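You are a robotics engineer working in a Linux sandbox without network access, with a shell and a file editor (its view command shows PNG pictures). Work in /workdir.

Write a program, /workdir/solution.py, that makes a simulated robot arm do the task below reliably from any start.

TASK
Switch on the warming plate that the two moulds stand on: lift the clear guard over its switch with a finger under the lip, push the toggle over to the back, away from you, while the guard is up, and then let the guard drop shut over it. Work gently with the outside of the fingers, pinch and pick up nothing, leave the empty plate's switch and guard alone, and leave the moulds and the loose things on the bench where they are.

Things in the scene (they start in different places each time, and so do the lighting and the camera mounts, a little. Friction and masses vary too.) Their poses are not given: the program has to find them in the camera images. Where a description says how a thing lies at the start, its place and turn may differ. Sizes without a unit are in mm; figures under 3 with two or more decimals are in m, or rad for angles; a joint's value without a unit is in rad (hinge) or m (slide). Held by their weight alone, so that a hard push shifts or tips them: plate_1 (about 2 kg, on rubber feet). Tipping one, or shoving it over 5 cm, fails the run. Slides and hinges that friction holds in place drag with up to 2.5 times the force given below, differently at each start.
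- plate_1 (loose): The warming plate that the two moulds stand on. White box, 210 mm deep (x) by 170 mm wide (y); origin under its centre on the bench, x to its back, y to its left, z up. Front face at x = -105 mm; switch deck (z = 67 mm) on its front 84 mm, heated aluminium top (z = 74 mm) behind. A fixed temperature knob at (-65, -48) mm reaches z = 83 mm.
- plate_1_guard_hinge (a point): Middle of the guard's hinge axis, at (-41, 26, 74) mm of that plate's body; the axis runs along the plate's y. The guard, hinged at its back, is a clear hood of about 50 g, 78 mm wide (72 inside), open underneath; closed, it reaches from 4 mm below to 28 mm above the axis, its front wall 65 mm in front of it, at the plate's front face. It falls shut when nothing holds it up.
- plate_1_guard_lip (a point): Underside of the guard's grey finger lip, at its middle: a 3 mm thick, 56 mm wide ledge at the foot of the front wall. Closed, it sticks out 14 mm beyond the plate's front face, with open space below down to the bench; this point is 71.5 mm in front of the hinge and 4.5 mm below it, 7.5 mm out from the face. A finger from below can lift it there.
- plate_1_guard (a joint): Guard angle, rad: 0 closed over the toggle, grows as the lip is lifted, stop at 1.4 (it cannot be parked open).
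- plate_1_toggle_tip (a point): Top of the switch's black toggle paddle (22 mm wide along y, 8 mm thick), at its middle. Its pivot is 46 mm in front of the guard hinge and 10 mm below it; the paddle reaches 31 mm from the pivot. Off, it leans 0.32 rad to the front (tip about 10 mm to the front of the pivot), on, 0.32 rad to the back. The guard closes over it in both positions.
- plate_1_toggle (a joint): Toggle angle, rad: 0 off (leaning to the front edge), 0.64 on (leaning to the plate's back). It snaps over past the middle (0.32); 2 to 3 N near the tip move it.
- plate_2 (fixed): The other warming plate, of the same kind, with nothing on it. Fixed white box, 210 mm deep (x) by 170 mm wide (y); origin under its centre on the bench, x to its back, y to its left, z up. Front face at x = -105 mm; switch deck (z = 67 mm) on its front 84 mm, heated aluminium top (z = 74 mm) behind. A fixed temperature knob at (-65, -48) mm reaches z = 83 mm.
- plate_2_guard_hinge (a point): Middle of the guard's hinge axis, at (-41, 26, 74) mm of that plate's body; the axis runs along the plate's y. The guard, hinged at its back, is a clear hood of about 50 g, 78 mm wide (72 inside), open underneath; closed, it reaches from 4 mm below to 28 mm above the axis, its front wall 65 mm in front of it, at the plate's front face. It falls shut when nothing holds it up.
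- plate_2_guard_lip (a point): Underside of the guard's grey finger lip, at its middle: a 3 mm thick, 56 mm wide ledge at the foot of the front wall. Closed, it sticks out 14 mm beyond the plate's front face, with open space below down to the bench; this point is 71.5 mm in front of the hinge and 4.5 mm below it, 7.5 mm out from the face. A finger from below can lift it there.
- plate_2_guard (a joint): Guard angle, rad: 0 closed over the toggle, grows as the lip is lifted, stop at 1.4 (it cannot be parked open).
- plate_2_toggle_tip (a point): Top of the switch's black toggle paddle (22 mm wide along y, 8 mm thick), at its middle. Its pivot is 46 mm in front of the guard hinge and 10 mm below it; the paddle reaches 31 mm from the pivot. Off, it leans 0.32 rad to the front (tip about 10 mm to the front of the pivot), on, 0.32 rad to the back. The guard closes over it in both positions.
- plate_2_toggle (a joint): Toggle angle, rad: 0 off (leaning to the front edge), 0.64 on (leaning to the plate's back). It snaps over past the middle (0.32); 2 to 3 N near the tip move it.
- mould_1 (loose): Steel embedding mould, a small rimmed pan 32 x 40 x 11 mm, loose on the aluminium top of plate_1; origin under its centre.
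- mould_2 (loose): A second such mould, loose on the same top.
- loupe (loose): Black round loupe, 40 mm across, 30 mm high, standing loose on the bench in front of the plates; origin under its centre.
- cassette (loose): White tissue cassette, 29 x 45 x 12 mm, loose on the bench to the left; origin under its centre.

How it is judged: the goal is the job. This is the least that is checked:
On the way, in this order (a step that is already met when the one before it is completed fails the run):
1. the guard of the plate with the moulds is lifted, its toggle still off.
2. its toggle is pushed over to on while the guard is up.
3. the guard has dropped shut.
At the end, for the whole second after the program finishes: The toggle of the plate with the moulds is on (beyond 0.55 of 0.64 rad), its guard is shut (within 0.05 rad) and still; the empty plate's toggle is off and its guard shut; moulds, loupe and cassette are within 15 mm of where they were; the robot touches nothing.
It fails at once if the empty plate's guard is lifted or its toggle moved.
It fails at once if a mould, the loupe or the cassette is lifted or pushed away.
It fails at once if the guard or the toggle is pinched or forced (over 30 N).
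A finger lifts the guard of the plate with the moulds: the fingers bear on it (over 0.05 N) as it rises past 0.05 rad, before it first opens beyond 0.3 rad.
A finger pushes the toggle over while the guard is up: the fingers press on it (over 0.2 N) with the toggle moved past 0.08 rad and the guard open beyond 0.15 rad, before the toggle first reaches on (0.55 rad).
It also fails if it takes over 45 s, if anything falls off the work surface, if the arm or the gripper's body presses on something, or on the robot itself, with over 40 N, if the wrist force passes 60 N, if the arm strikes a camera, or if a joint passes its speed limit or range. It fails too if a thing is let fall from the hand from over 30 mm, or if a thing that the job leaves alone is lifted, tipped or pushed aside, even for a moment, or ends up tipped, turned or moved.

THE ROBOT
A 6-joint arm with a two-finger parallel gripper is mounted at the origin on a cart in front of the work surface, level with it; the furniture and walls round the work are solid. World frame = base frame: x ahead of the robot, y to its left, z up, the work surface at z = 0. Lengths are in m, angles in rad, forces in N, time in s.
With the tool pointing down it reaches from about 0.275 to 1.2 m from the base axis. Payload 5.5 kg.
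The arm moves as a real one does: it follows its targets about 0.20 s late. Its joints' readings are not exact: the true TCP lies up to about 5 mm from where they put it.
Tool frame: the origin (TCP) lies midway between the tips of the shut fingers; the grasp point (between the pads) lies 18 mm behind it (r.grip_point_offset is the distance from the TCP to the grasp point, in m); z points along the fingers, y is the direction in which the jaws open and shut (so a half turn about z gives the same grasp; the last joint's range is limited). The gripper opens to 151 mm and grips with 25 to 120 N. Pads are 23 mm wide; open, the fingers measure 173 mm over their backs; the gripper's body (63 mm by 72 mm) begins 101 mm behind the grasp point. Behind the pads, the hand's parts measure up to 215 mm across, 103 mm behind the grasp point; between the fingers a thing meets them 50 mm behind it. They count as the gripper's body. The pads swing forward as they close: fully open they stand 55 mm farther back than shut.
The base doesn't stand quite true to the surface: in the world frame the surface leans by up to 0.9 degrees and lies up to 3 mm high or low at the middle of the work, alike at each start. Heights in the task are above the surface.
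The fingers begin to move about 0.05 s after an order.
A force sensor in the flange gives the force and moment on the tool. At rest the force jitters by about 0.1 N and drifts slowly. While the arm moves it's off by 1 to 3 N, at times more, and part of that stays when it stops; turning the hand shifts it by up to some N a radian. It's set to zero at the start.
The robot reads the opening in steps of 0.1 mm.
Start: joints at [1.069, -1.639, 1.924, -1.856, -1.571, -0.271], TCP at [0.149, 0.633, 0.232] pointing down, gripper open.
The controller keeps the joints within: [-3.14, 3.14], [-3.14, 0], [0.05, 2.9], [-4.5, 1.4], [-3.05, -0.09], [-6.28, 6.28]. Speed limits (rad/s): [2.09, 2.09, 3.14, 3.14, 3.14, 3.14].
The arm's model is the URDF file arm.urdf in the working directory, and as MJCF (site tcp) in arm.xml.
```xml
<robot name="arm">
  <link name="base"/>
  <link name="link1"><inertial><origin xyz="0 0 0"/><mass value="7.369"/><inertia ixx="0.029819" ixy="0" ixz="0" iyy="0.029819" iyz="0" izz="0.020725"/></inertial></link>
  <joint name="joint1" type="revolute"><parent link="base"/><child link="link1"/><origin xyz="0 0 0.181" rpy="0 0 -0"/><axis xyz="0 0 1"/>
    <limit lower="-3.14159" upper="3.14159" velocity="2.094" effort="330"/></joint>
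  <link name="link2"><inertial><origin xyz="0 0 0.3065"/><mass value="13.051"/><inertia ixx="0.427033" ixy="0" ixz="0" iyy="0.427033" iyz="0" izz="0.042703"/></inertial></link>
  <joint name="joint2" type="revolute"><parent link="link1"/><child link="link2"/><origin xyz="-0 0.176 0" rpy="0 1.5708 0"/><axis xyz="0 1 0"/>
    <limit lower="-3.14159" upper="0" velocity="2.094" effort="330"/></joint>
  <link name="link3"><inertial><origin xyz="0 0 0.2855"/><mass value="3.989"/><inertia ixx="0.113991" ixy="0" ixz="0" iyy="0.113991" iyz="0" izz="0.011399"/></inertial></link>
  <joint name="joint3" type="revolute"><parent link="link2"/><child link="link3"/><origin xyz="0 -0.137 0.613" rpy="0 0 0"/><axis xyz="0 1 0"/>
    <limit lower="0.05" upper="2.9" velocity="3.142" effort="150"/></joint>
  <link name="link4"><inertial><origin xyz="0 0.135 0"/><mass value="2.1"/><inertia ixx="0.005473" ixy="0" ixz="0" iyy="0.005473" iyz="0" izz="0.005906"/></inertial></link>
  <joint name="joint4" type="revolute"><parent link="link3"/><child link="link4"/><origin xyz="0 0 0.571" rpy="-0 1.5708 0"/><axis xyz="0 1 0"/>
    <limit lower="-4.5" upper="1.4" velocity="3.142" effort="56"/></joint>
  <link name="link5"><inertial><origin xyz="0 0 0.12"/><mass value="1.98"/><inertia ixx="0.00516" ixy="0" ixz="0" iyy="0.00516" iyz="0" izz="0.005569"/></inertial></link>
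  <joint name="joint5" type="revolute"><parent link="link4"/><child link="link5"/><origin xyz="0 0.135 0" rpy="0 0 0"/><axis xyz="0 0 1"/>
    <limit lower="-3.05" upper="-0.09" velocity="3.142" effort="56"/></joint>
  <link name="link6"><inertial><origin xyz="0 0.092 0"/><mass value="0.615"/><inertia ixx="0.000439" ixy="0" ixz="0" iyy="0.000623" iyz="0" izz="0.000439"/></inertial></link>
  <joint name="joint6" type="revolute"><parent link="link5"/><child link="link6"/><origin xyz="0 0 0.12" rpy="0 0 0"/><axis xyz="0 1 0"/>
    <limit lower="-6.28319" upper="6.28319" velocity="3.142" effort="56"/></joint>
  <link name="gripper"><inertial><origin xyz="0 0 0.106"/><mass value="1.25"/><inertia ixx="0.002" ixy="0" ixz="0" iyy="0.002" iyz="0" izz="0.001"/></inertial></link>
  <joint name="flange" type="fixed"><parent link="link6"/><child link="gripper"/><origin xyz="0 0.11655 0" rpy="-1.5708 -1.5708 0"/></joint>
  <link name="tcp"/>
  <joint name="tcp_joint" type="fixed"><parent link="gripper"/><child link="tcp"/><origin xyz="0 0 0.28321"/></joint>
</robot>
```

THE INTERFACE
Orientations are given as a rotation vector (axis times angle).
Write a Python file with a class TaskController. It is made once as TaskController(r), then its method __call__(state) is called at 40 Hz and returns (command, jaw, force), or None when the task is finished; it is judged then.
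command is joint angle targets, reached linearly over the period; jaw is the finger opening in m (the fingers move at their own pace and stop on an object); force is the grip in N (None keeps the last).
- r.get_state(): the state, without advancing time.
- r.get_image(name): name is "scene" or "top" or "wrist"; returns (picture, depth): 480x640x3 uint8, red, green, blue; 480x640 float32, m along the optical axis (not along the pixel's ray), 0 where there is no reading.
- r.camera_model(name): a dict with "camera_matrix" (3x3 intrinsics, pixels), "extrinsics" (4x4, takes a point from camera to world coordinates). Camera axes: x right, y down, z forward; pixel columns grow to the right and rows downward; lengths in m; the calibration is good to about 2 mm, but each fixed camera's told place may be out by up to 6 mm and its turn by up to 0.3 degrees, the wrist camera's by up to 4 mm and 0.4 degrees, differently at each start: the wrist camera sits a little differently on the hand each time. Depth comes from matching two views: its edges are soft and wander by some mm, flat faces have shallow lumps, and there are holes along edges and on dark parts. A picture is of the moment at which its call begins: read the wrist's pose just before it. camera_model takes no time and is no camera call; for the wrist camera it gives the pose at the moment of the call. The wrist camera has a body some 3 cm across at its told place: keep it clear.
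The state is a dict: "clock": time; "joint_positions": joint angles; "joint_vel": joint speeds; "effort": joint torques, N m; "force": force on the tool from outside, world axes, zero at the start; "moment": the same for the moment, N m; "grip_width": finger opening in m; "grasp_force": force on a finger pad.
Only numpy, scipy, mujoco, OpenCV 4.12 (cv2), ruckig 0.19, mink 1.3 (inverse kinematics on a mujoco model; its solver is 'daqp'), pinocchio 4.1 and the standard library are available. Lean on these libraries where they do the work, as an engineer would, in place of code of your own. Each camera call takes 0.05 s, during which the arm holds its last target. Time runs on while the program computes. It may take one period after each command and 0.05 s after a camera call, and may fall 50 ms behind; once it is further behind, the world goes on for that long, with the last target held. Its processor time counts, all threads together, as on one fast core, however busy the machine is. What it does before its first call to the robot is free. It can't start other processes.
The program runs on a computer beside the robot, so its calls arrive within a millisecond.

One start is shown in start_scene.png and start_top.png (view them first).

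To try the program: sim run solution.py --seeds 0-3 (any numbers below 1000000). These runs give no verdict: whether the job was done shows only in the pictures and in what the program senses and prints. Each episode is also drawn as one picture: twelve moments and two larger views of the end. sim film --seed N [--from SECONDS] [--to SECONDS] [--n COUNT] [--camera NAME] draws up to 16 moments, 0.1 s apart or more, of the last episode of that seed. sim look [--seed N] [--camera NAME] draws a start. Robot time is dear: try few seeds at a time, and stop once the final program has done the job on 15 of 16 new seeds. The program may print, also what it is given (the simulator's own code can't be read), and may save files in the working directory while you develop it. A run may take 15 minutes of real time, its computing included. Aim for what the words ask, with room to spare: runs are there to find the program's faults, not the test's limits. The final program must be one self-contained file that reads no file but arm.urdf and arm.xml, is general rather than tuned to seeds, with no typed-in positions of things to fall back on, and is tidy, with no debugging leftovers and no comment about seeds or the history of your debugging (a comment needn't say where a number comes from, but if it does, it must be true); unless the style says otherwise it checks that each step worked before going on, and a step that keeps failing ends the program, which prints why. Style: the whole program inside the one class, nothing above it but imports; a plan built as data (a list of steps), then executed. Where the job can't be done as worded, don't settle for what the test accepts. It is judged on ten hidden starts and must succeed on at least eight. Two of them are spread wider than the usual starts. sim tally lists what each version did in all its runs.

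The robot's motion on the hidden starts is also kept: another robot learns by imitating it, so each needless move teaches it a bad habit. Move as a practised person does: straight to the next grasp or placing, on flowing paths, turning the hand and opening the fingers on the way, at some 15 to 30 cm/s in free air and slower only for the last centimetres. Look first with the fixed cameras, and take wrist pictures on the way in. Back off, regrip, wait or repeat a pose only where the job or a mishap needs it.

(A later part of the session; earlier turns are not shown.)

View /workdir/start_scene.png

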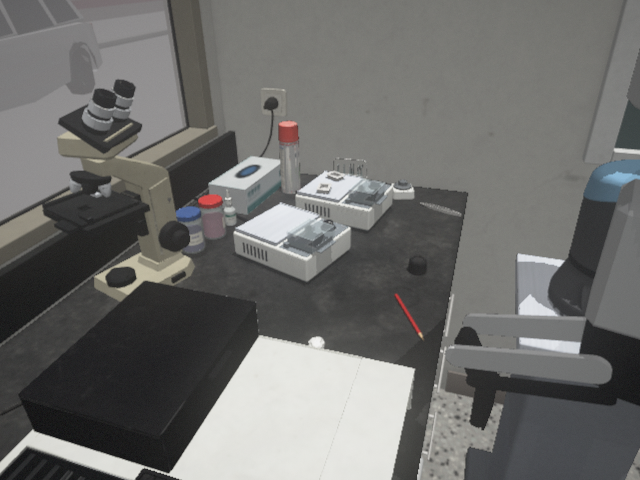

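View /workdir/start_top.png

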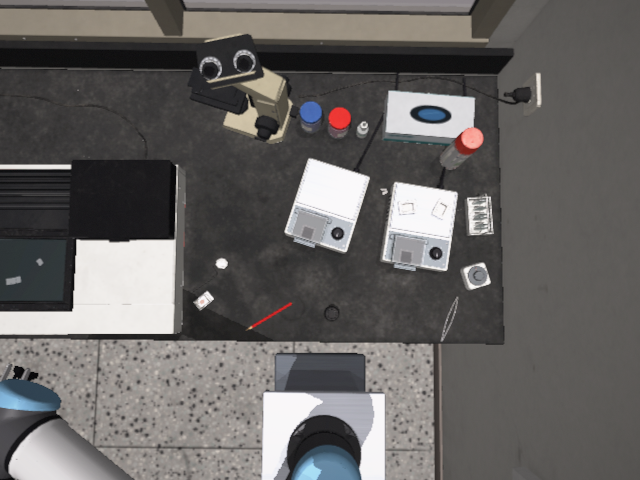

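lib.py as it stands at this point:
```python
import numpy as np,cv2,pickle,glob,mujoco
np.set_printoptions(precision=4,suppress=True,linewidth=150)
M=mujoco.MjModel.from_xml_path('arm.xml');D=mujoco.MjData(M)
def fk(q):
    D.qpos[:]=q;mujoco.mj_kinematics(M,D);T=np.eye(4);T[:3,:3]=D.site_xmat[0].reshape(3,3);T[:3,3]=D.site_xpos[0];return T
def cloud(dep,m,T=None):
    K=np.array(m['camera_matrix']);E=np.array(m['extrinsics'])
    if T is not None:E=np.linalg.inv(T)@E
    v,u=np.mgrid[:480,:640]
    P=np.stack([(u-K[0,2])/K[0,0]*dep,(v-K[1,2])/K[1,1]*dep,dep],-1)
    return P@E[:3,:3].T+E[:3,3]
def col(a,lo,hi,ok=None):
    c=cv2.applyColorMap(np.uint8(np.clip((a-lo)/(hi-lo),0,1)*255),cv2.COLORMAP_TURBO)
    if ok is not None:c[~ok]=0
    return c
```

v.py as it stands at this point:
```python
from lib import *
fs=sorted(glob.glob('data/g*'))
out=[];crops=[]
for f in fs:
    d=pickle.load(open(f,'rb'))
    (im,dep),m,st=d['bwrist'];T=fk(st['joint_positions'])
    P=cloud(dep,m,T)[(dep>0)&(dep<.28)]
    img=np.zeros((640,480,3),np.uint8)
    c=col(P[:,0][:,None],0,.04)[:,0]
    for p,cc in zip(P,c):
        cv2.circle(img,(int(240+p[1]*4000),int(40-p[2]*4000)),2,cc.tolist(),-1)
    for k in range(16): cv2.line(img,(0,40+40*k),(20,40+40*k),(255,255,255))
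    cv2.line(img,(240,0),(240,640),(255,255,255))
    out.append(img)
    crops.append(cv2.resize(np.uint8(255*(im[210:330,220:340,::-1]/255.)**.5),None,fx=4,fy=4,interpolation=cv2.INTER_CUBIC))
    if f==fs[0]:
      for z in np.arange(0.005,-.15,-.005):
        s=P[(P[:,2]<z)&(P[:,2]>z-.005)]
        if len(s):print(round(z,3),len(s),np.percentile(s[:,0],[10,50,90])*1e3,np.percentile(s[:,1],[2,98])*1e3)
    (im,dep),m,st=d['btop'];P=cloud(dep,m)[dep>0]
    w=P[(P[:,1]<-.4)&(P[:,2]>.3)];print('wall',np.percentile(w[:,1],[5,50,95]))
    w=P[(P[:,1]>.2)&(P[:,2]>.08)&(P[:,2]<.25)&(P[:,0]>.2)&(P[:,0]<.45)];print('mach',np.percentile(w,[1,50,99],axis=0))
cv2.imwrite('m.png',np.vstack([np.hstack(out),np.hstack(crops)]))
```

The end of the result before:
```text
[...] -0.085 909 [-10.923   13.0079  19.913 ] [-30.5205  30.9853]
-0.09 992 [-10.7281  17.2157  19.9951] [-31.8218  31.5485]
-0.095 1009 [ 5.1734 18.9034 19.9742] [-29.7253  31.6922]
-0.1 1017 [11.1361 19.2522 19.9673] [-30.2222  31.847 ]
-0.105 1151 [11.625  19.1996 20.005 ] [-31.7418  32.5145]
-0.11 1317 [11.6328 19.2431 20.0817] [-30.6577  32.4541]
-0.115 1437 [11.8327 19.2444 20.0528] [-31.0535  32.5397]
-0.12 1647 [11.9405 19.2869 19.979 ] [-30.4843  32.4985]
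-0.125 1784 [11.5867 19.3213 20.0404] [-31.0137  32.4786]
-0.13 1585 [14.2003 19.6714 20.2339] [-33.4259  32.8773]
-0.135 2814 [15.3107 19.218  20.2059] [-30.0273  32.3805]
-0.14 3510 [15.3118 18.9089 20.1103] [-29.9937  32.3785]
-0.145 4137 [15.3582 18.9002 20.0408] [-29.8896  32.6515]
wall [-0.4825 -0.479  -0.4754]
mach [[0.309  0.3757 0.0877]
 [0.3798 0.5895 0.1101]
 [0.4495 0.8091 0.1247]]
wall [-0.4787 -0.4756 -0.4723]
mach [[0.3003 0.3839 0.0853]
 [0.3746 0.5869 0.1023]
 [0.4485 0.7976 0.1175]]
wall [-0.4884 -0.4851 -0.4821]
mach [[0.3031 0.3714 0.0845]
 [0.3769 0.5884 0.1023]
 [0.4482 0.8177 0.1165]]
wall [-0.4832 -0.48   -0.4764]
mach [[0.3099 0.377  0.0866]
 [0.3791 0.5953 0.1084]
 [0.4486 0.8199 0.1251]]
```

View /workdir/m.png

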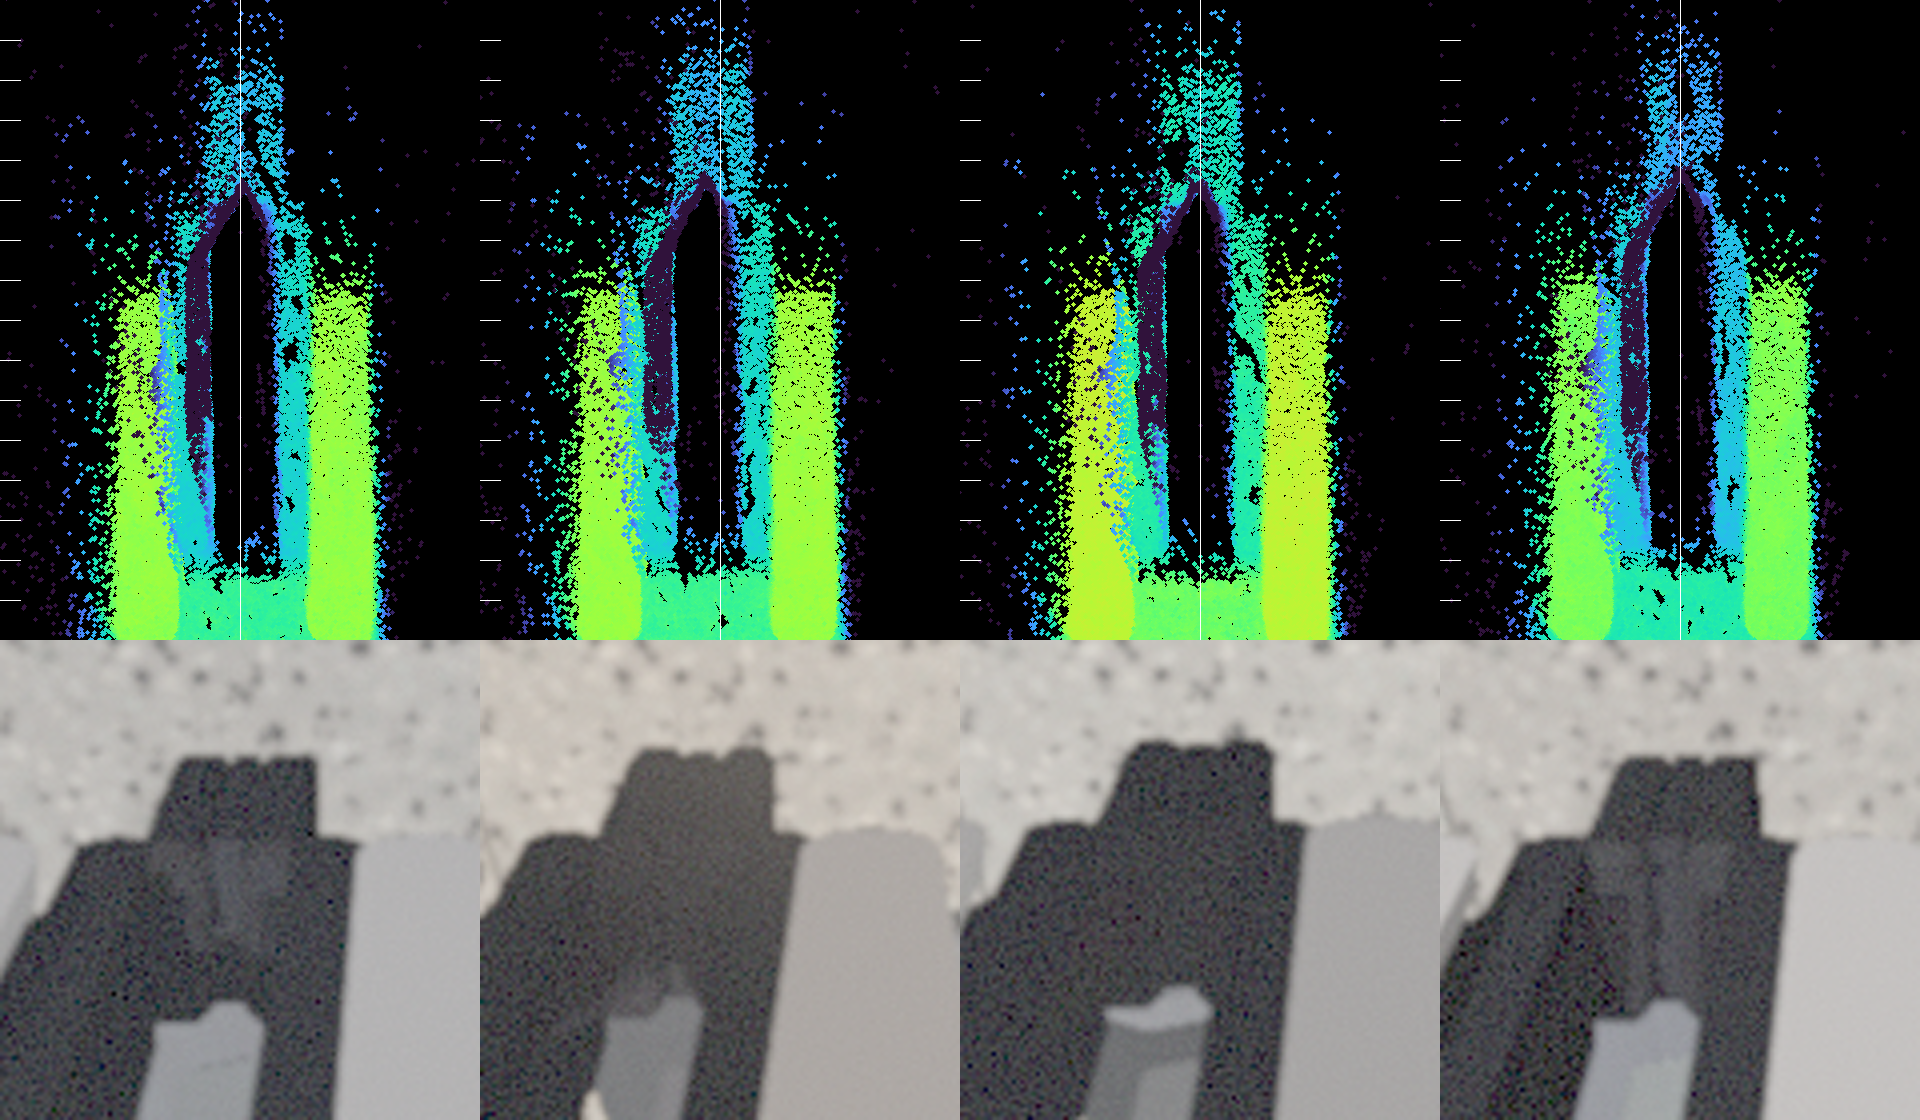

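```bash
cd /workdir; cat > v.py <<'E'
from lib import *
fs=sorted(glob.glob('data/g*'))
rows=[]
for f in fs[:3]:
    d=pickle.load(open(f,'rb'))
    g=lambda a:cv2.resize(np.uint8(255*(a[...,::-1]/255.)**.45),(500,500),interpolation=cv2.INTER_CUBIC)
    w=d['awrist'][0][0];s=d['ascene'][0][0];t=d['btop'][0][0]
    rows.append(np.hstack([g(w[250:350,20:120]),g(w[250:350,400:500]),g(s[320:450,420:550]),cv2.resize(t[130:280,200:350,::-1],(500,500),interpolation=cv2.INTER_CUBIC)]))
cv2.imwrite('m.png',np.vstack(rows))
E
python v.py
```

View /workdir/m.png

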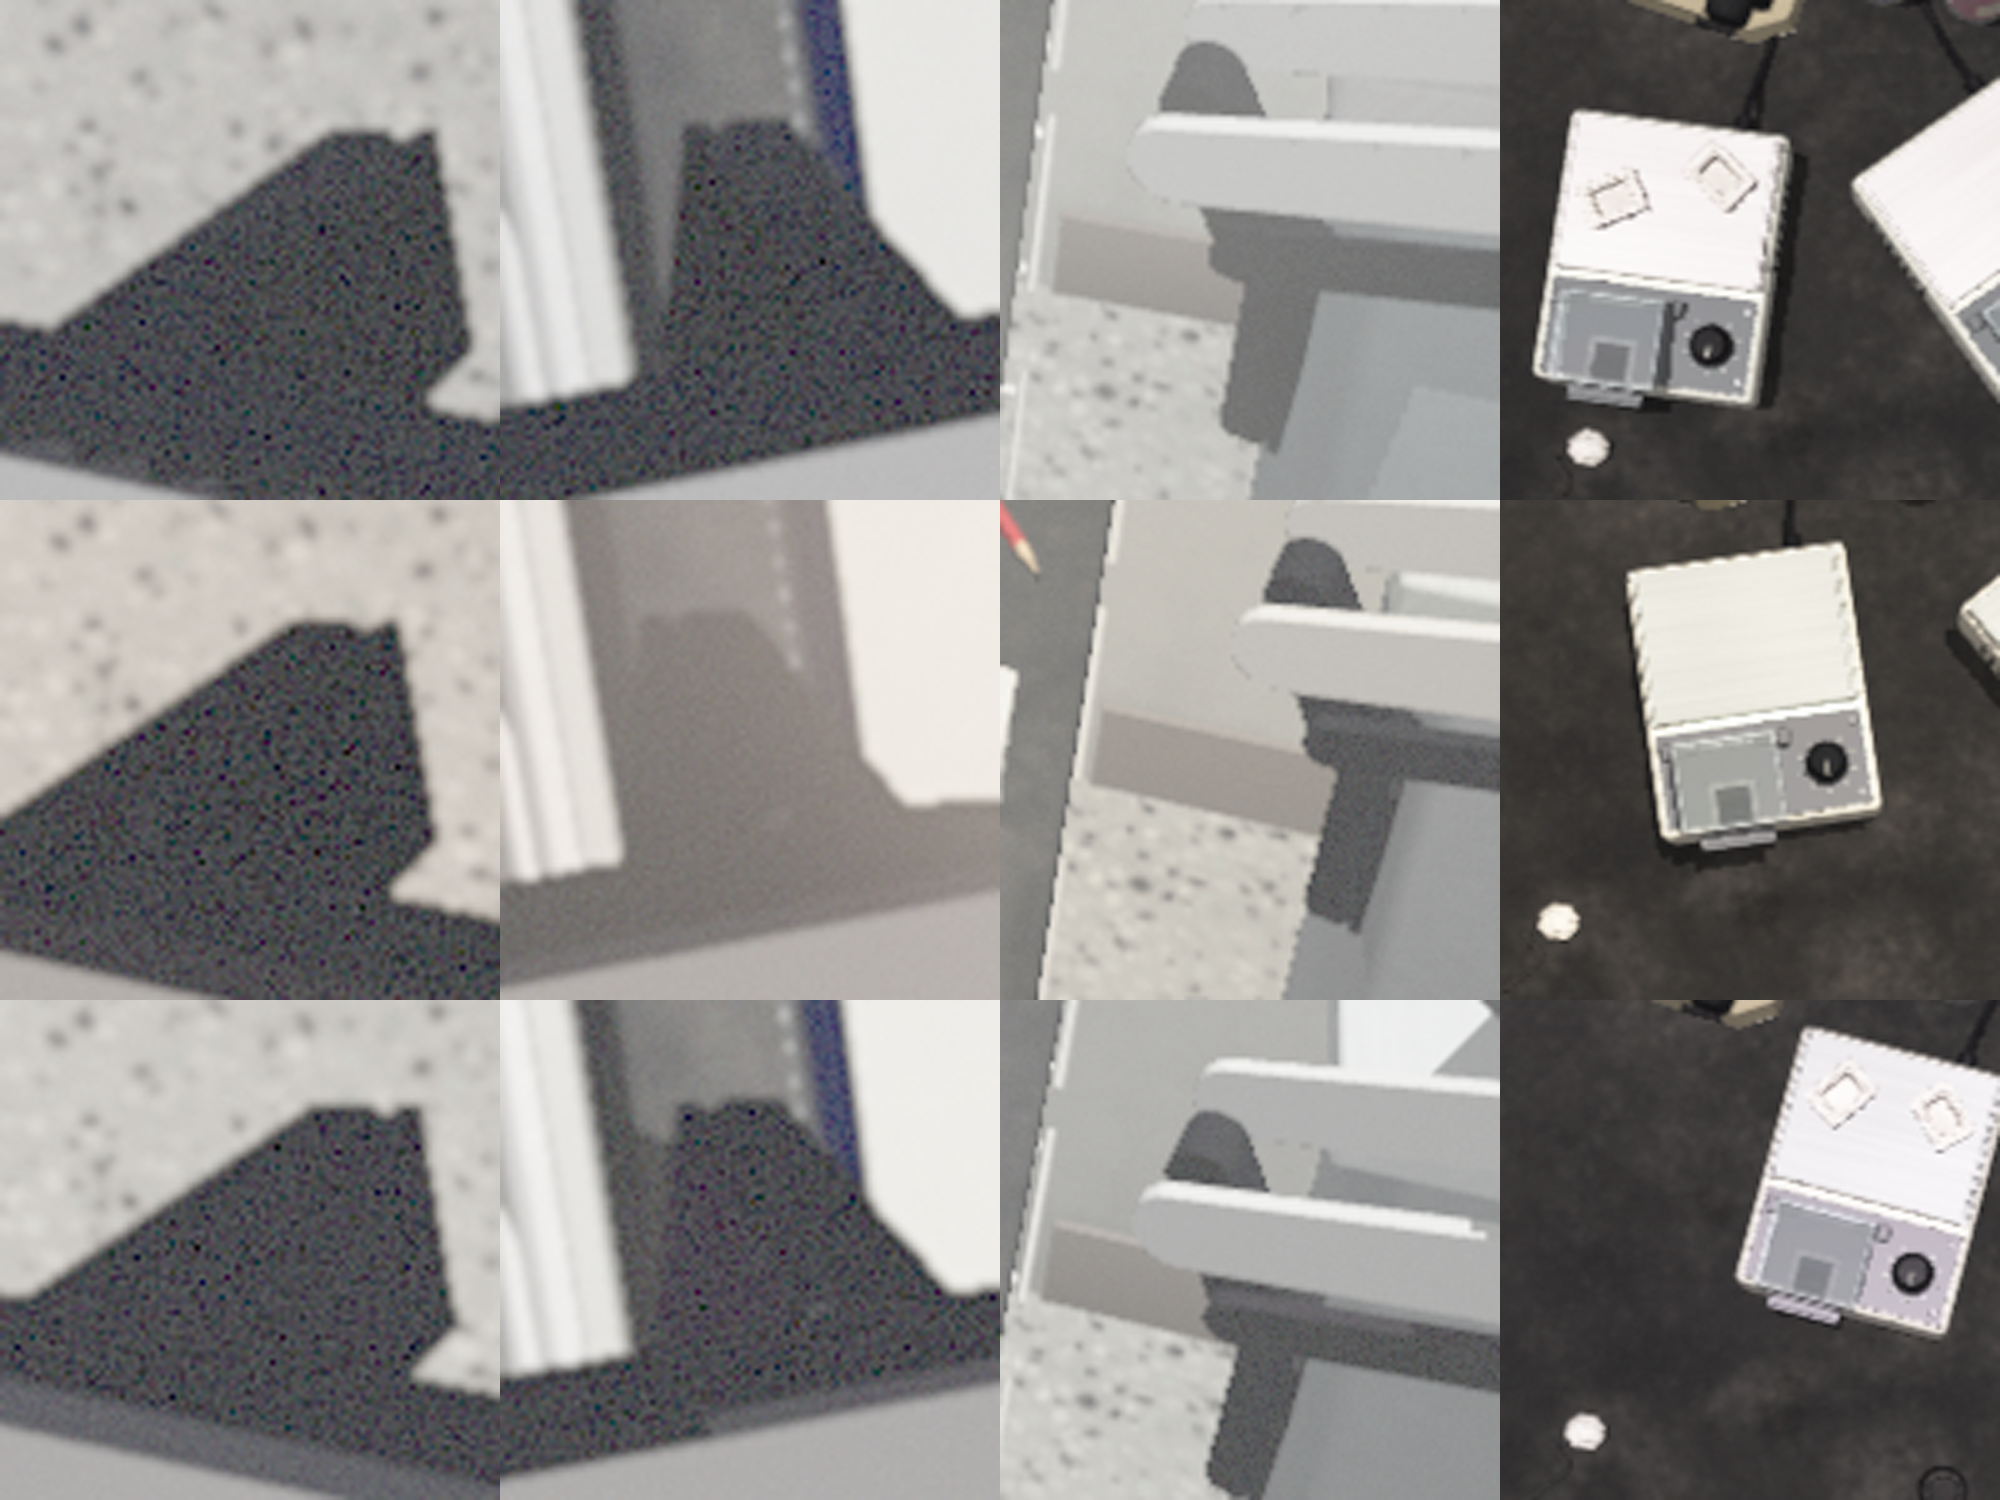

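```bash
cd /workdir; cat > kin.py <<'E'
from lib import *
from scipy.spatial.transform import Rotation as Ro
q0=np.array([1.069,-1.639,1.924,-1.856,-1.571,-0.271])
def ik(T):
    w=T[:3,3]-.39976*T[:3,2]; r=np.hypot(*w[:2])
    if r<.18: return None
    q=np.array([np.arctan2(w[1],w[0])-np.arcsin(.174/r),-1.9,2.5,-2.5,-1.57,0]);J=np.zeros((6,6))
    for i in range(60):
        C=fk(q);e=np.r_[T[:3,3]-C[:3,3],Ro.from_matrix(T[:3,:3]@C[:3,:3].T).as_rotvec()]
        if np.abs(e).max()<1e-5:return q
        mujoco.mj_comPos(M,D);mujoco.mj_jacSite(M,D,J[:3],J[3:],0)
        dq=np.linalg.solve(J.T@J+1e-6*np.eye(6),J.T@e);q=q+dq*min(1,.3/np.abs(dq).max())
caps=[(1,(0,0,-.13),(0,0,.03),.08),(2,(0,-.13,0),(0,.03,0),.08),(2,(0,0,0),(0,0,.6),.06),(3,(0,0,0),(0,0,.57),.045),
(4,(0,-.02,0),(0,.12,0),.05),(5,(0,0,-.08),(0,0,.08),.046),(5,(0,-.01,.12),(0,.07,.12),.046),(7,(0,0,0),(0,0,.15),.045),(7,(.081,.02,.06),(.081,.02,.06),.03)]
def balls(q):
    fk(q);o=[]
    for b,a,c,r in caps:
        p=np.linspace(a,c,12)@D.xmat[b].reshape(3,3).T+D.xpos[b];o.append(np.c_[p,np.full(12,r),np.full(12,b)])
    return np.vstack(o)
def ev(x,y,yaw,th,ps):
    T=np.eye(4);T[:3,:3]=Ro.from_euler('ZYX',[yaw,90+th,ps],degrees=True).as_matrix()@np.diag([1,1,1]);
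    T[:3,:3]=Ro.from_euler('ZYX',[yaw,90+th,ps],degrees=True).as_matrix()@np.diag([-1,-1,1])
    T[:3,3]=[x,y,.045]
    res=[]
    for back in (0,.07):
        U=T.copy();U[:3,3]-=back*T[:3,2]
        q=ik(U)
        if q is None:return None
        B=balls(q);a=B[B[:,4]<=2];h=B[B[:,4]>=4]
        sc=(np.linalg.norm(a[:,None,:3]-h[None,:,:3],axis=2)-a[:,None,3]-h[None,:,3]).min()
        w=U[:3,3]-.39976*U[:3,2]
        res.append([np.hypot(*w[:2]),2.9-q[2],sc,(B[:,1]-B[:,3]).min()+.48,q[3]+4.5])
    return np.min(res,0)
if __name__=='__main__':
  for x,y,yaw in [(.55,-.22,40),(.43,-.17,25),(.44,-.25,0),(.47,.13,27),(.43,0,0),(.45,-.1,-20),(.45,-.3,35),(.5,.25,-30)]:
    print(x,y,yaw)
    for th in (50,55,60,65):
        print('  ',th,*[ (np.round(r[:4]*[1000,100,1000,1000]).astype(int) if (r:=ev(x,y,yaw,th,ps)) is not None else None) for ps in (-30,-15,0,15,30)])
E
python kin.py
```

```text
0.55 -0.22 40
   50 [ 724   91  344 -141] [626  70 283 -73] [523  49 199  16] [401  27  97 118] [288   7 -19 218]
   55 [ 727   92  344 -123] [628  71 284 -52] [522  50 202  37] [401  29 104 138] [291   9  -6 223]
   60 [ 730   93  345 -103] [632  72 287 -30] [524  52 208  60] [404  31 114 160] [297  12   9 229]
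   65 [734  94 346 -88] [636  74 291  -7] [528  53 215  84] [410  33 125 183] [307  14  25 235]
0.43 -0.17 25
   50 [544  58 249 -66] [445  40 173  26] [336  21  88 134] [216   5   7 251] None
   55 [549  59 252 -54] [450  41 177  39] [339  23  92 148] [222   6  11 264] None
   60 [555  60 256 -41] [457  43 182  54] [346  25  98 163] [233   8  10 269] None
   65 [562  62 261 -28] [466  45 190  69] [356  28 108 178] [249  11  18 273] None
0.44 -0.25 0
   50 [500  48 205 -56] [400  29 118  60] [286  12  24 180] [196  -4 -66 219] None
   55 [511  50 214 -56] [413  33 131  60] [303  16  43 180] [221   1 -41 219] [207  -7 -93 252]
   60 [523  53 224 -56] [428  36 146  60] [323  20  65 180] [249   7  -9 219] [237  -1 -59 252]
   65 [537  56 234 -56] [447  40 164  60] [348  25  89 180] [279  13  24 219] [268   6 -26 252]
0.47 0.13 27
   50 [392  28 118 229] [288  13  39 318] [201   0 -40 400] [188  -9 -93 400] [256  -2 -69 400]
   55 [408  31 132 231] [309  17  57 333] [230   5 -15 395] [219  -1 -59 400] [280   3 -35 400]
   60 [426  35 148 233] [333  22  79 325] [262  11  15 388] [252   6 -19 400] [307   8  -8 393]
   65 [445  39 165 234] [360  27 102 321] [296  18  47 386] [287  13  20 400] [335  14  23 391]
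0.43 0 0
   50 [288  14  22 194] [184   8 -64 221] None [184 -12 -91 400] [288  -1 -56 400]
   55 [306  17  48 194] [209   9  -6 310] None [209  -5 -75 400] [306   4 -34 400]
   60 [325  21  76 194] [237  12  39 310] [195   4 -13 400] [237   2 -37 400] [325   9  -5 400]
   65 [347  25 105 194] [267  16  60 310] [231  10  12 390] [267   9   2 400] [347  14  28 400]
0.45 -0.1 -20
   50 [262  10  22 200] None None [246  -2 -69 396] [350  11   7 400]
   55 [284  13  55 190] [206   4   1 292] [197  -1 -50 352] [268   4 -35 393] [367  15  29 400]
   60 [308  17  70 180] [238   9  17 284] [230   6 -13 345] [293  10   3 389] [385  20  56 400]
   65 [335  22  88 169] [272  15  43 276] [265  13  21 338] [321  16  41 380] [405  25  83 400]
0.45 -0.3 35
   50 [ 704   88  339 -216] [ 610   69  281 -139] [507  48 200 -43] [394  27 102  65] [277   6 -13 147]
   55 [ 704   88  338 -199] [ 608   69  279 -120] [505  49 199 -24] [388  28 102  83] [271   6 -11 152]
   60 [ 704   89  337 -182] [ 607   69  279 -101] [504  49 200  -4] [383  28 104 103] [269   7  -8 156]
   65 [ 706   89  337 -163] [608  70 280 -80] [504  50 202  18] [382  29 108 123] [270   8  -2 162]
0.5 0.25 -30
   50 [236  -6 -88 400] [345  17  40 400] [467  35 140 400] [573  54 219 400] [672  75 292 400]
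   55 [243  -1 -61 400] [348  19  53 400] [468  37 148 400] [577  56 226 400] [675  76 297 400]
   60 [254   4 -30 400] [354  22  67 400] [472  40 159 400] [581  59 235 400] [680  78 302 400]
   65 [269   8 -12 400] [364  25  85 400] [479  43 170 400] [588  61 245 400] [686  80 308 400]
```

```bash
cd /workdir; cat > solution.py <<'E'
import cv2
import mink
import mujoco
import numpy as np
from scipy.spatial import cKDTree
from scipy.spatial.transform import Rotation


class TaskController:
    DT = 0.025
    LAG = 0.20

    HALF_DEPTH, HALF_WIDTH = 0.105, 0.085
    DECK_Z, TOP_Z, DECK_BACK = 0.067, 0.074, -0.021
    SWITCH_Y = 0.026
    HINGE_X, HINGE_Z = -0.041, 0.074
    GUARD_FRONT, GUARD_TOP, GUARD_HALF = -0.106, 0.102, 0.039
    LIP_FRONT, LIP_UNDER, LIP_TOP, LIP_HALF = -0.119, 0.0695, 0.0725, 0.028

    TIP_HALF_X, TIP_HALF_Y = 0.0115, 0.009

    ARM_CAPSULES = (
        ("link1", (0, 0, -0.13), (0, 0, 0.03), 0.08),
        ("link2", (0, -0.13, 0), (0, 0.03, 0), 0.08),
        ("link2", (0, 0, 0), (0, 0, 0.60), 0.06))
    HAND_CAPSULES = (
        ("link4", (0, -0.02, 0), (0, 0.12, 0), 0.05),
        ("link5", (0, 0, -0.08), (0, 0, 0.08), 0.046),
        ("link5", (0, -0.01, 0.12), (0, 0.07, 0.12), 0.046),
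        ("gripper", (0, 0, 0), (0, 0, 0.14), 0.045),
        ("gripper", (0.05, 0.02, 0.06), (0.081, 0.02, 0.06), 0.03))

    def __init__(self, r):
        self.r = r
        cv2.setNumThreads(1)
        self.model = mujoco.MjModel.from_xml_path("arm.xml")
        self.arm = mink.Configuration(self.model)
        self.tcp_task = mink.FrameTask("tcp", "site", 1.0, 0.3)

    def fk(self, q):
        self.arm.update(np.asarray(q, float))
        return self.arm.get_transform_frame_to_world("tcp", "site").as_matrix()

    def ik(self, pose, q, rounds=25):
        self.arm.update(np.asarray(q, float))
        self.tcp_task.set_target(mink.SE3.from_matrix(pose))
        for _ in range(rounds):
            step = mink.solve_ik(self.arm, [self.tcp_task], 1.0, "daqp", damping=1e-7, limits=[])
            size = np.abs(step).max()
            self.arm.integrate_inplace(step, min(1.0, 0.5 / max(size, 1e-9)))
            if size < 2e-3:
                return self.arm.q.copy()
        return None

    @staticmethod
    def frame(place):
        pose = np.eye(4)
        c, s = np.cos(place[3]), np.sin(place[3])
        pose[:2, :2] = [[c, -s], [s, c]]
        pose[:3, 3] = place[:3]
        return pose

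    @staticmethod
    def moved(pose, points):
        return points @ pose[:3, :3].T + pose[:3, 3]

    @staticmethod
    def cloud(depth, K, pose, step=1):
        v, u = np.mgrid[0:depth.shape[0]:step, 0:depth.shape[1]:step].astype(np.float32)
        d = depth[::step, ::step]
        points = np.stack([(u - K[0, 2]) / K[0, 0] * d, (v - K[1, 2]) / K[1, 1] * d, d], -1)
        return points @ pose[:3, :3].T + pose[:3, 3]

    @staticmethod
    def rectify(image, K, pose, z, xs, ys, cell):
        grid = np.array([[0, cell, xs[0]], [cell, 0, ys[0]], [0, 0, z], [0, 0, 1]])
        size = (round((ys[1] - ys[0]) / cell) + 1, round((xs[1] - xs[0]) / cell) + 1)
        return cv2.warpPerspective(image, K @ np.linalg.inv(pose)[:3] @ grid, size,
                                   flags=cv2.INTER_LINEAR | cv2.WARP_INVERSE_MAP)

    def find_plates(self, depth, K, pose):
        points = self.cloud(depth, K, pose)
        flat = points[::4, ::4].reshape(-1, 3)
        flat = flat[(flat[:, 0] > 0.3) & (np.abs(flat[:, 1]) < 0.45)]
        plane = np.zeros(3)
        for band in (0.025, 0.008, 0.004):
            near = flat[np.abs(flat[:, 2] - flat[:, :2] @ plane[:2] - plane[2]) < band]
            plane = np.linalg.lstsq(np.c_[near[:, :2], np.ones(len(near))], near[:, 2], rcond=None)[0]
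        height = np.float32(points[..., 2] - points[..., :2] @ plane[:2] - plane[2])
        height = np.where(depth > 0, np.clip(height, 0, 0.15), 0).astype(np.float32)
        height = np.where(depth > 0, height, cv2.dilate(height, np.ones((3, 3))))
        height = cv2.medianBlur(height, 3)

        cell, reach = 0.004, 0.56
        x, y = np.meshgrid(np.arange(-30, 31) * cell, np.arange(-25, 26) * cell, indexing="ij")
        shape = np.where(x < self.DECK_BACK, self.DECK_Z, self.TOP_Z)
        shape *= (np.abs(x) < self.HALF_DEPTH) & (np.abs(y) < self.HALF_WIDTH)
        shape[(x > self.GUARD_FRONT) & (x < self.HINGE_X)
              & (np.abs(y - self.SWITCH_Y) < self.GUARD_HALF)] = self.GUARD_TOP
        shape = cv2.GaussianBlur(np.float32(shape), (0, 0), 1)
        middle = np.array([0.62, 0.0])
        found = []
        for yaw in np.radians(np.arange(-80, 81, 4)):
            turned = self.frame([*middle, middle @ plane[:2] + plane[2], yaw])
            view = self.rectify(height, K, np.linalg.inv(turned) @ pose, self.TOP_Z,
                                (-reach, reach), (-reach, reach), cell)
            misfit = cv2.matchTemplate(view, shape, cv2.TM_SQDIFF)
            for _ in range(3):
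                value, _, (col, row), _ = cv2.minMaxLoc(misfit)
                cv2.circle(misfit, (col, row), 30, 1e9, -1)
                local = np.array([row * cell - x[0, 0] - reach, col * cell - y[0, 0] - reach, 0])
                xy = self.moved(turned, local)[:2]
                found.append((np.sqrt(max(value, 0) / shape.size), *xy, xy @ plane[:2] + plane[2], yaw))
        plates = []
        for misfit, *place in sorted(found):
            if all(np.hypot(place[0] - p[0], place[1] - p[1]) > 0.15 for p in plates):
                plates.append(np.array(place + [misfit]))
        return plates[:4], height
E
cat > v.py <<'E'
from lib import *
import time
from solution import TaskController as C
c=C(None);rows=[]
for f in sorted(glob.glob('data/g*')):
    d=pickle.load(open(f,'rb'))
    (im,dep),m,st=d['atop'];K=m['camera_matrix'];E=m['extrinsics']
    t=time.time();pl,h=c.find_plates(dep,K,E);print(time.time()-t);print(np.array(pl))
    r=[]
    for p in pl[:2]:
        P=np.linalg.inv(c.frame(p))@E
        a=c.rectify(im,K,P,.074,(-.14,.14),(-.11,.11),.001)[::-1,::-1,::-1]
        b=col(c.rectify(h,K,P,.074,(-.14,.14),(-.11,.11),.001),.06,.09)[::-1,::-1]
        a=a.copy();cv2.rectangle(a,(25,35),(195,245),(0,0,255));r+=[a,b]
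    rows.append(np.hstack(r))
cv2.imwrite('m.png',np.vstack(rows))
E
python v.py
```

View /workdir/m.png

```text
0.1643962860107422
[[ 0.6511 -0.0565  0.0103  0.6283  0.009 ]
 [ 0.6297  0.2127  0.0112 -0.1396  0.0112]
 [ 0.8559 -0.3024  0.0083  1.1868  0.0339]
 [ 0.412   0.452   0.0133  0.      0.038 ]]
0.10749578475952148
[[ 0.6514  0.1216  0.0014  0.1396  0.0095]
 [ 0.6738 -0.1637 -0.0001  0.6981  0.0126]
 [ 0.8502 -0.3036 -0.0016  1.117   0.0343]]
0.13278985023498535
[[ 0.6728  0.039   0.0046 -0.2793  0.0103]
 [ 0.6573 -0.2234  0.0051 -0.1396  0.0122]
 [ 0.8566 -0.3113  0.0038  1.1868  0.0355]
 [ 0.404   0.44    0.0059  0.      0.0378]]
0.10491633415222168
[[ 0.565  -0.1883  0.0081  0.0698  0.0096]
 [ 0.6388  0.1005  0.0092  0.3491  0.0098]
 [ 0.8559 -0.3024  0.0059  1.1868  0.0342]
 [ 0.412   0.448   0.0123  0.      0.0378]]
```

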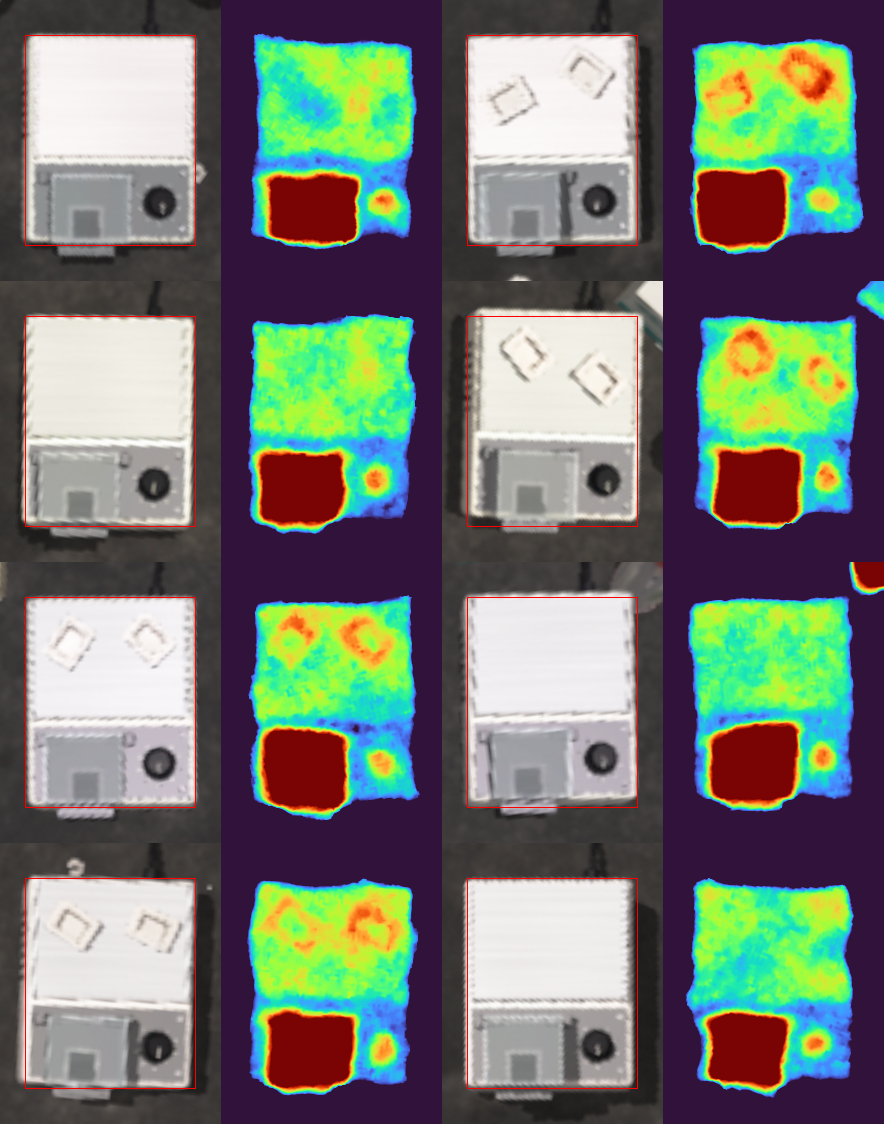

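```bash
cd /workdir; python - <<'E'
s=open('solution.py').read()
s=s.replace("plates.append(np.array(place + [misfit]))\n        return plates[:4], height","plates.append(np.array(place))\n        return plates[:2], height").replace("if all(np.hypot(place[0]","if misfit < 0.024 and all(np.hypot(place[0]")
s=s.replace('''1.0, 0.3)
''','''1.0, 0.3)
        self.state = None
        self.script = self.run()

    def __call__(self, state):
        self.state = state
        if next(self.script, None) is None:
            return None
        return self.command, 0.0, 25.0
''')
s+='''
    def look(self, name):
        camera = self.r.camera_model(name)
        picture, depth = self.r.get_image(name)
        return picture, depth, np.array(camera["camera_matrix"]), np.array(camera["extrinsics"])

    def mould_marks(self, picture, height, K, pose, place):
        local = np.linalg.inv(self.frame(place)) @ pose
        area = (self.TOP_Z, (0.0, 0.09), (-0.066, 0.066), 0.002)
        grey = self.rectify(np.float32(picture[..., 1]), K, local, *area)
        lines = cv2.morphologyEx(grey, cv2.MORPH_BLACKHAT, np.ones((5, 5))) / grey.mean()
        relief = cv2.blur(self.rectify(height, K, local, *area), (5, 5))
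        return np.percentile(lines, 93), np.percentile(relief, 93) - np.percentile(relief, 35)

    def balls(self, capsules):
        rows = []
        for body, a, b, radius in capsules:
            body = self.arm.data.body(body)
            centres = np.linspace(a, b, 8) @ body.xmat.reshape(3, 3).T + body.xpos
            rows.append(np.c_[centres, np.full(8, radius)])
        return np.vstack(rows)

    def room(self, q):
        self.fk(q)
        arm, hand = self.balls(self.ARM_CAPSULES), self.balls(self.HAND_CAPSULES)
        own = np.linalg.norm(arm[:, None, :3] - hand[:, :3], axis=2) - arm[:, None, 3] - hand[:, 3]
        other = self.obstacles.query(hand[:, :3], distance_upper_bound=0.2)[0] - hand[:, 3]
        return min(own.min(), other.min())

    def hand_pose(self, stance, x, z):
        pitch, slant = stance
        turn = Rotation.from_euler("YXZ", [np.pi / 2 + pitch, slant, np.pi]).as_matrix()
        down = np.array([np.cos(pitch), 0, -np.sin(pitch)])
        side = -0.007 * np.clip(slant / 0.35, -1, 1)
        pose = np.eye(4)
        pose[:3, :3] = turn
        pose[:3, 3] = (np.array([x, self.SWITCH_Y + side, z]) - self.TIP_HALF_X * turn[:, 0]
                       - self.TIP_HALF_Y * abs(np.sin(slant)) * down)
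        return pose

    def under_lip(self, pitch, back=0.0):
        x = -0.1105
        z = self.LIP_UNDER - (x - self.LIP_FRONT) * np.tan(pitch) - 0.005 / np.cos(pitch)
        return x - back * np.cos(pitch), z + back * np.sin(pitch)

    def choose_stance(self):
        plate = self.frame(self.place)
        options = sorted(((p, s) for p in (50, 55, 60) for s in range(-40, 41, 10)),
                         key=lambda o: 2.2 * (o[0] - 50) + abs(o[1]) + 0.02 * o[1] ** 2)
        best = (0.015, None, None)
        for stance in np.radians(options):
            spots = [self.under_lip(stance[0], back) for back in (0.0, 0.07)] + [(-0.17, 0.22)]
            poses = [plate @ self.hand_pose(stance, *spot) for spot in spots]
            wrists = np.array([p[:2, 3] - 0.4 * p[:2, 2] for p in poses])
            radius = np.linalg.norm(wrists, axis=1)
            if radius.min() < 0.24:
                continue
            q = [np.arctan2(wrists[0, 1], wrists[0, 0]) - np.arcsin(0.174 / radius[0]), -1.9, 2.5, -2.6, -1.57, 0]
            joints, room = [], np.inf
            for pose in poses:
                q = self.ik(pose, q)
                if q is None or (np.abs(q - self.model.jnt_range.T) < 0.06).any() or q[2] > 2.9:
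                    room = 0
                    break
                joints.append(q)
                room = min(room, self.room(q))
                if room < best[0]:
                    break
            if room > best[0]:
                best = (room, stance, joints)
            if room > 0.05:
                break
        return best

    def timed(self, rows, steps, speeds, ease):
        times = np.r_[0, np.cumsum(steps / speeds)]
        ticks = np.arange(0, times[-1] + self.DT, self.DT)
        window = np.hanning(round(ease / self.DT) + 2)[1:-1]
        columns = [np.pad(np.interp(ticks, times, c), len(window) - 1, "edge") for c in rows.T]
        return np.array([np.convolve(c, window / window.sum(), "valid") for c in columns]).T

    def reach_path(self, joints, stop=0):
        under, near, high = joints
        u = np.linspace(0, 1, 60)[:, None]
        swing = (1 - u) ** 2 * self.command + 2 * u * (1 - u) * high + u ** 2 * near
        rows = np.vstack([swing, np.linspace(near, under, 15)[1:15-stop]])
        tips = np.array([self.fk(q)[:3, 3] for q in rows])
        steps = np.linalg.norm(np.diff(tips, axis=0), axis=1)
        steps = np.maximum(steps, 0.25 * np.abs(np.diff(rows, axis=0)).max(axis=1))
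        left = np.cumsum(steps[::-1])[::-1]
        speeds = np.interp(left, [0.015, 0.06, 0.13, 0.25], [0.04, 0.08, 0.16, 0.28])
        to_plate = np.linalg.inv(self.frame(self.place))
        return [to_plate @ self.fk(q) for q in self.timed(rows, steps, speeds, 0.5)]

    def survey(self):
        picture, depth, K, pose = self.look("top")
        plates, height = self.find_plates(depth, K, pose)
        marks = [self.mould_marks(picture, height, K, pose, p) for p in plates]
        print(np.round(marks,4))
        self.place = plates[int(np.argmax(np.prod(marks, axis=1)))]
        depth = cv2.medianBlur(depth, 5)
        points = self.cloud(depth, K, pose, 4)[depth[::4, ::4] > 0]
        own = (points[:, 0] < 0.27) & (points[:, 1] > -0.25)
        self.obstacles = cKDTree(points[~own & (points[:, 2] > 0.02)])
'''
s+='''
    def run(self):
        import pickle,time
        self.command = np.array(self.state["joint_positions"])
        self.survey()
        room, self.stance, joints = self.choose_stance()
        print(self.place, np.degrees(self.stance), room)
        path = self.reach_path(joints,8)
        goal = self.frame(self.place)@self.hand_pose(self.stance,*self.under_lip(self.stance[0]))
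        shots=[0.16,0.12,0.09,0.06];out=[];log=[]
        for pose in path+[path[-1]]*20:
            self.command=self.ik(self.frame(self.place)@pose,self.command)
            log.append(np.r_[self.state['clock'],self.command,self.state['joint_positions'],self.state['force']])
            yield True
            T=self.fk(self.state['joint_positions'])
            if shots and np.linalg.norm(T[:3,3]-goal[:3,3])<shots[0]:
                shots.pop(0);out.append((self.fk(self.r.get_state()['joint_positions']),self.look('wrist')))
        out.append((self.fk(self.r.get_state()['joint_positions']),self.look('wrist')))
        pickle.dump((self.place,self.stance,out,np.array(log)),open('data/h_%d_%d.pkl'%(self.place[0]*1000,self.place[1]*1000),'wb'))
'''
open('solution.py','w').write(s)
E
cat > v.py <<'E'
from lib import *
import time
from solution import TaskController as C
class R:
    def camera_model(s,n):return s.d['a'+n][1]
    def get_image(s,n):return s.d['a'+n][0]
r=R();c=C(r)
for f in sorted(glob.glob('data/g*')):
    r.d=pickle.load(open(f,'rb'));c.command=np.array(r.d['atop'][2]['joint_positions'])
    t=time.time();c.survey();t1=time.time();room,st,j=c.choose_stance();t2=time.time();p=c.reach_path(j);print(t1-t,t2-t1,time.time()-t2)
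    print(c.place,room,np.degrees(st),j[0],len(p)*.025)
    print(c.hand_pose(st,0,0))
    P=np.array([(c.frame(c.place)@x)[:3,3] for x in p]);print(np.c_[P,c.obstacles.query(P)[0]][::15])
E
python v.py
```

```text
[[0.0047 0.004 ]
 [0.1115 0.0079]]
0.14458990097045898 0.0041162967681884766 0.003214597702026367
[ 0.6297  0.2127  0.0112 -0.1396] 0.07249399856537292 [50.  0.] [ 0.3782 -1.6     2.677  -3.2778 -1.8946  0.4115] 4.1000000000000005
[[ 0.766   0.      0.6428 -0.0088]
 [ 0.     -1.      0.      0.026 ]
 [ 0.6428  0.     -0.766  -0.0074]
 [ 0.      0.      0.      1.    ]]
[[0.1487 0.6327 0.232  0.2047]
 [0.1842 0.6164 0.2284 0.1746]
 [0.2731 0.5629 0.2189 0.1139]
 [0.3518 0.4945 0.2076 0.0972]
 [0.4156 0.413  0.1922 0.0804]
 [0.4549 0.3334 0.17   0.0775]
 [0.4697 0.2801 0.1403 0.073 ]
 [0.4748 0.2617 0.1066 0.0557]
 [0.4921 0.2597 0.0853 0.032 ]
 [0.5046 0.2577 0.0698 0.014 ]
 [0.5134 0.2556 0.058  0.0081]]
[[0.0066 0.003 ]
 [0.1606 0.006 ]]
0.12101602554321289 0.010736227035522461 0.003829479217529297
[ 0.6738 -0.1637 -0.0001  0.6981] 0.052907252198816354 [50. 10.] [-1.1732 -1.6475  2.5325 -2.4274 -0.8552 -1.8183] 6.075
[[ 0.766  -0.1116  0.633  -0.0098]
 [ 0.     -0.9848 -0.1736  0.0225]
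 [ 0.6428  0.133  -0.7544 -0.0062]
 [ 0.      0.      0.      1.    ]]
[[ 0.1487  0.6328  0.232   0.201 ]
 [ 0.1849  0.6178  0.229   0.1758]
 [ 0.2763  0.5682  0.2212  0.1206]
 [ 0.3597  0.5051  0.2138  0.1109]
 [ 0.4327  0.43    0.2067  0.1058]
 [ 0.4933  0.3447  0.1998  0.0776]
 [ 0.5401  0.2511  0.1929  0.1236]
 [ 0.5717  0.1514  0.1858  0.0818]
 [ 0.5873  0.048   0.1779  0.0971]
 [ 0.5861 -0.0564  0.1678  0.118 ]
 [ 0.5692 -0.1536  0.1537  0.0601]
 [ 0.5477 -0.2206  0.1351  0.0553]
 [ 0.5343 -0.2515  0.106   0.0662]
 [ 0.5451 -0.2447  0.0797  0.0465]
 [ 0.5561 -0.2355  0.0627  0.0295]
 [ 0.5638 -0.2277  0.0506  0.0185]
 [ 0.5672 -0.2238  0.0453  0.0163]]
[[0.0702 0.0071]
 [0.008  0.003 ]]
0.10924148559570312 0.004461526870727539 0.0030164718627929688
[ 0.6728  0.039   0.0046 -0.2793] 0.06429189149211062 [55.  0.] [-0.0405 -1.6765  2.688  -3.1797 -1.7069  0.1968] 4.7
[[ 0.8192  0.      0.5736 -0.0094]
 [ 0.     -1.      0.      0.026 ]
 [ 0.5736  0.     -0.8192 -0.0066]
 [ 0.      0.      0.      1.    ]]
[[0.1487 0.6328 0.232  0.2067]
 [0.1846 0.617  0.2316 0.1813]
 [0.2747 0.5647 0.2291 0.1285]
 [0.3554 0.498  0.2238 0.1187]
 [0.4235 0.4187 0.215  0.1096]
 [0.4765 0.3291 0.2015 0.094 ]
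 [0.5114 0.2342 0.1812 0.1482]
 [0.5255 0.1585 0.155  0.0956]
 [0.5272 0.1158 0.1224 0.0632]
 [0.5357 0.1059 0.0922 0.0393]
 [0.5499 0.102  0.0723 0.0245]
 [0.559  0.0991 0.0572 0.0131]
 [0.5644 0.0971 0.0471 0.0125]]
[[0.0988 0.0054]
 [0.0107 0.0044]]
0.11741280555725098 0.00719451904296875 0.0036520957946777344
[ 0.565  -0.1883  0.0081  0.0698] 0.07147700739889147 [ 50. -10.] [-1.4894 -2.1162  2.72   -1.9576 -0.8828 -1.7008] 5.6000000000000005
[[ 0.766   0.1116  0.633  -0.0098]
 [ 0.     -0.9848  0.1736  0.0295]
 [ 0.6428 -0.133  -0.7544 -0.0062]
 [ 0.      0.      0.      1.    ]]
[[ 0.1487  0.6328  0.232   0.2017]
 [ 0.1815  0.6106  0.2332  0.1775]
 [ 0.2604  0.5425  0.2358  0.1391]
 [ 0.3264  0.461   0.2375  0.126 ]
 [ 0.3765  0.3688  0.2376  0.1272]
 [ 0.4089  0.2691  0.2355  0.1686]
 [ 0.4237  0.1654  0.2295  0.1669]
 [ 0.4247  0.0617  0.2171  0.1611]
 [ 0.4178 -0.0393  0.1947  0.1419]
 [ 0.4054 -0.1256  0.1614  0.0815]
 [ 0.3982 -0.1687  0.1178  0.0665]
 [ 0.4112 -0.1736  0.0888  0.0456]
 [ 0.4242 -0.173   0.0731  0.0297]
 [ 0.434  -0.1707  0.0626  0.0215]
 [ 0.4413 -0.168   0.0551  0.0205]]
```

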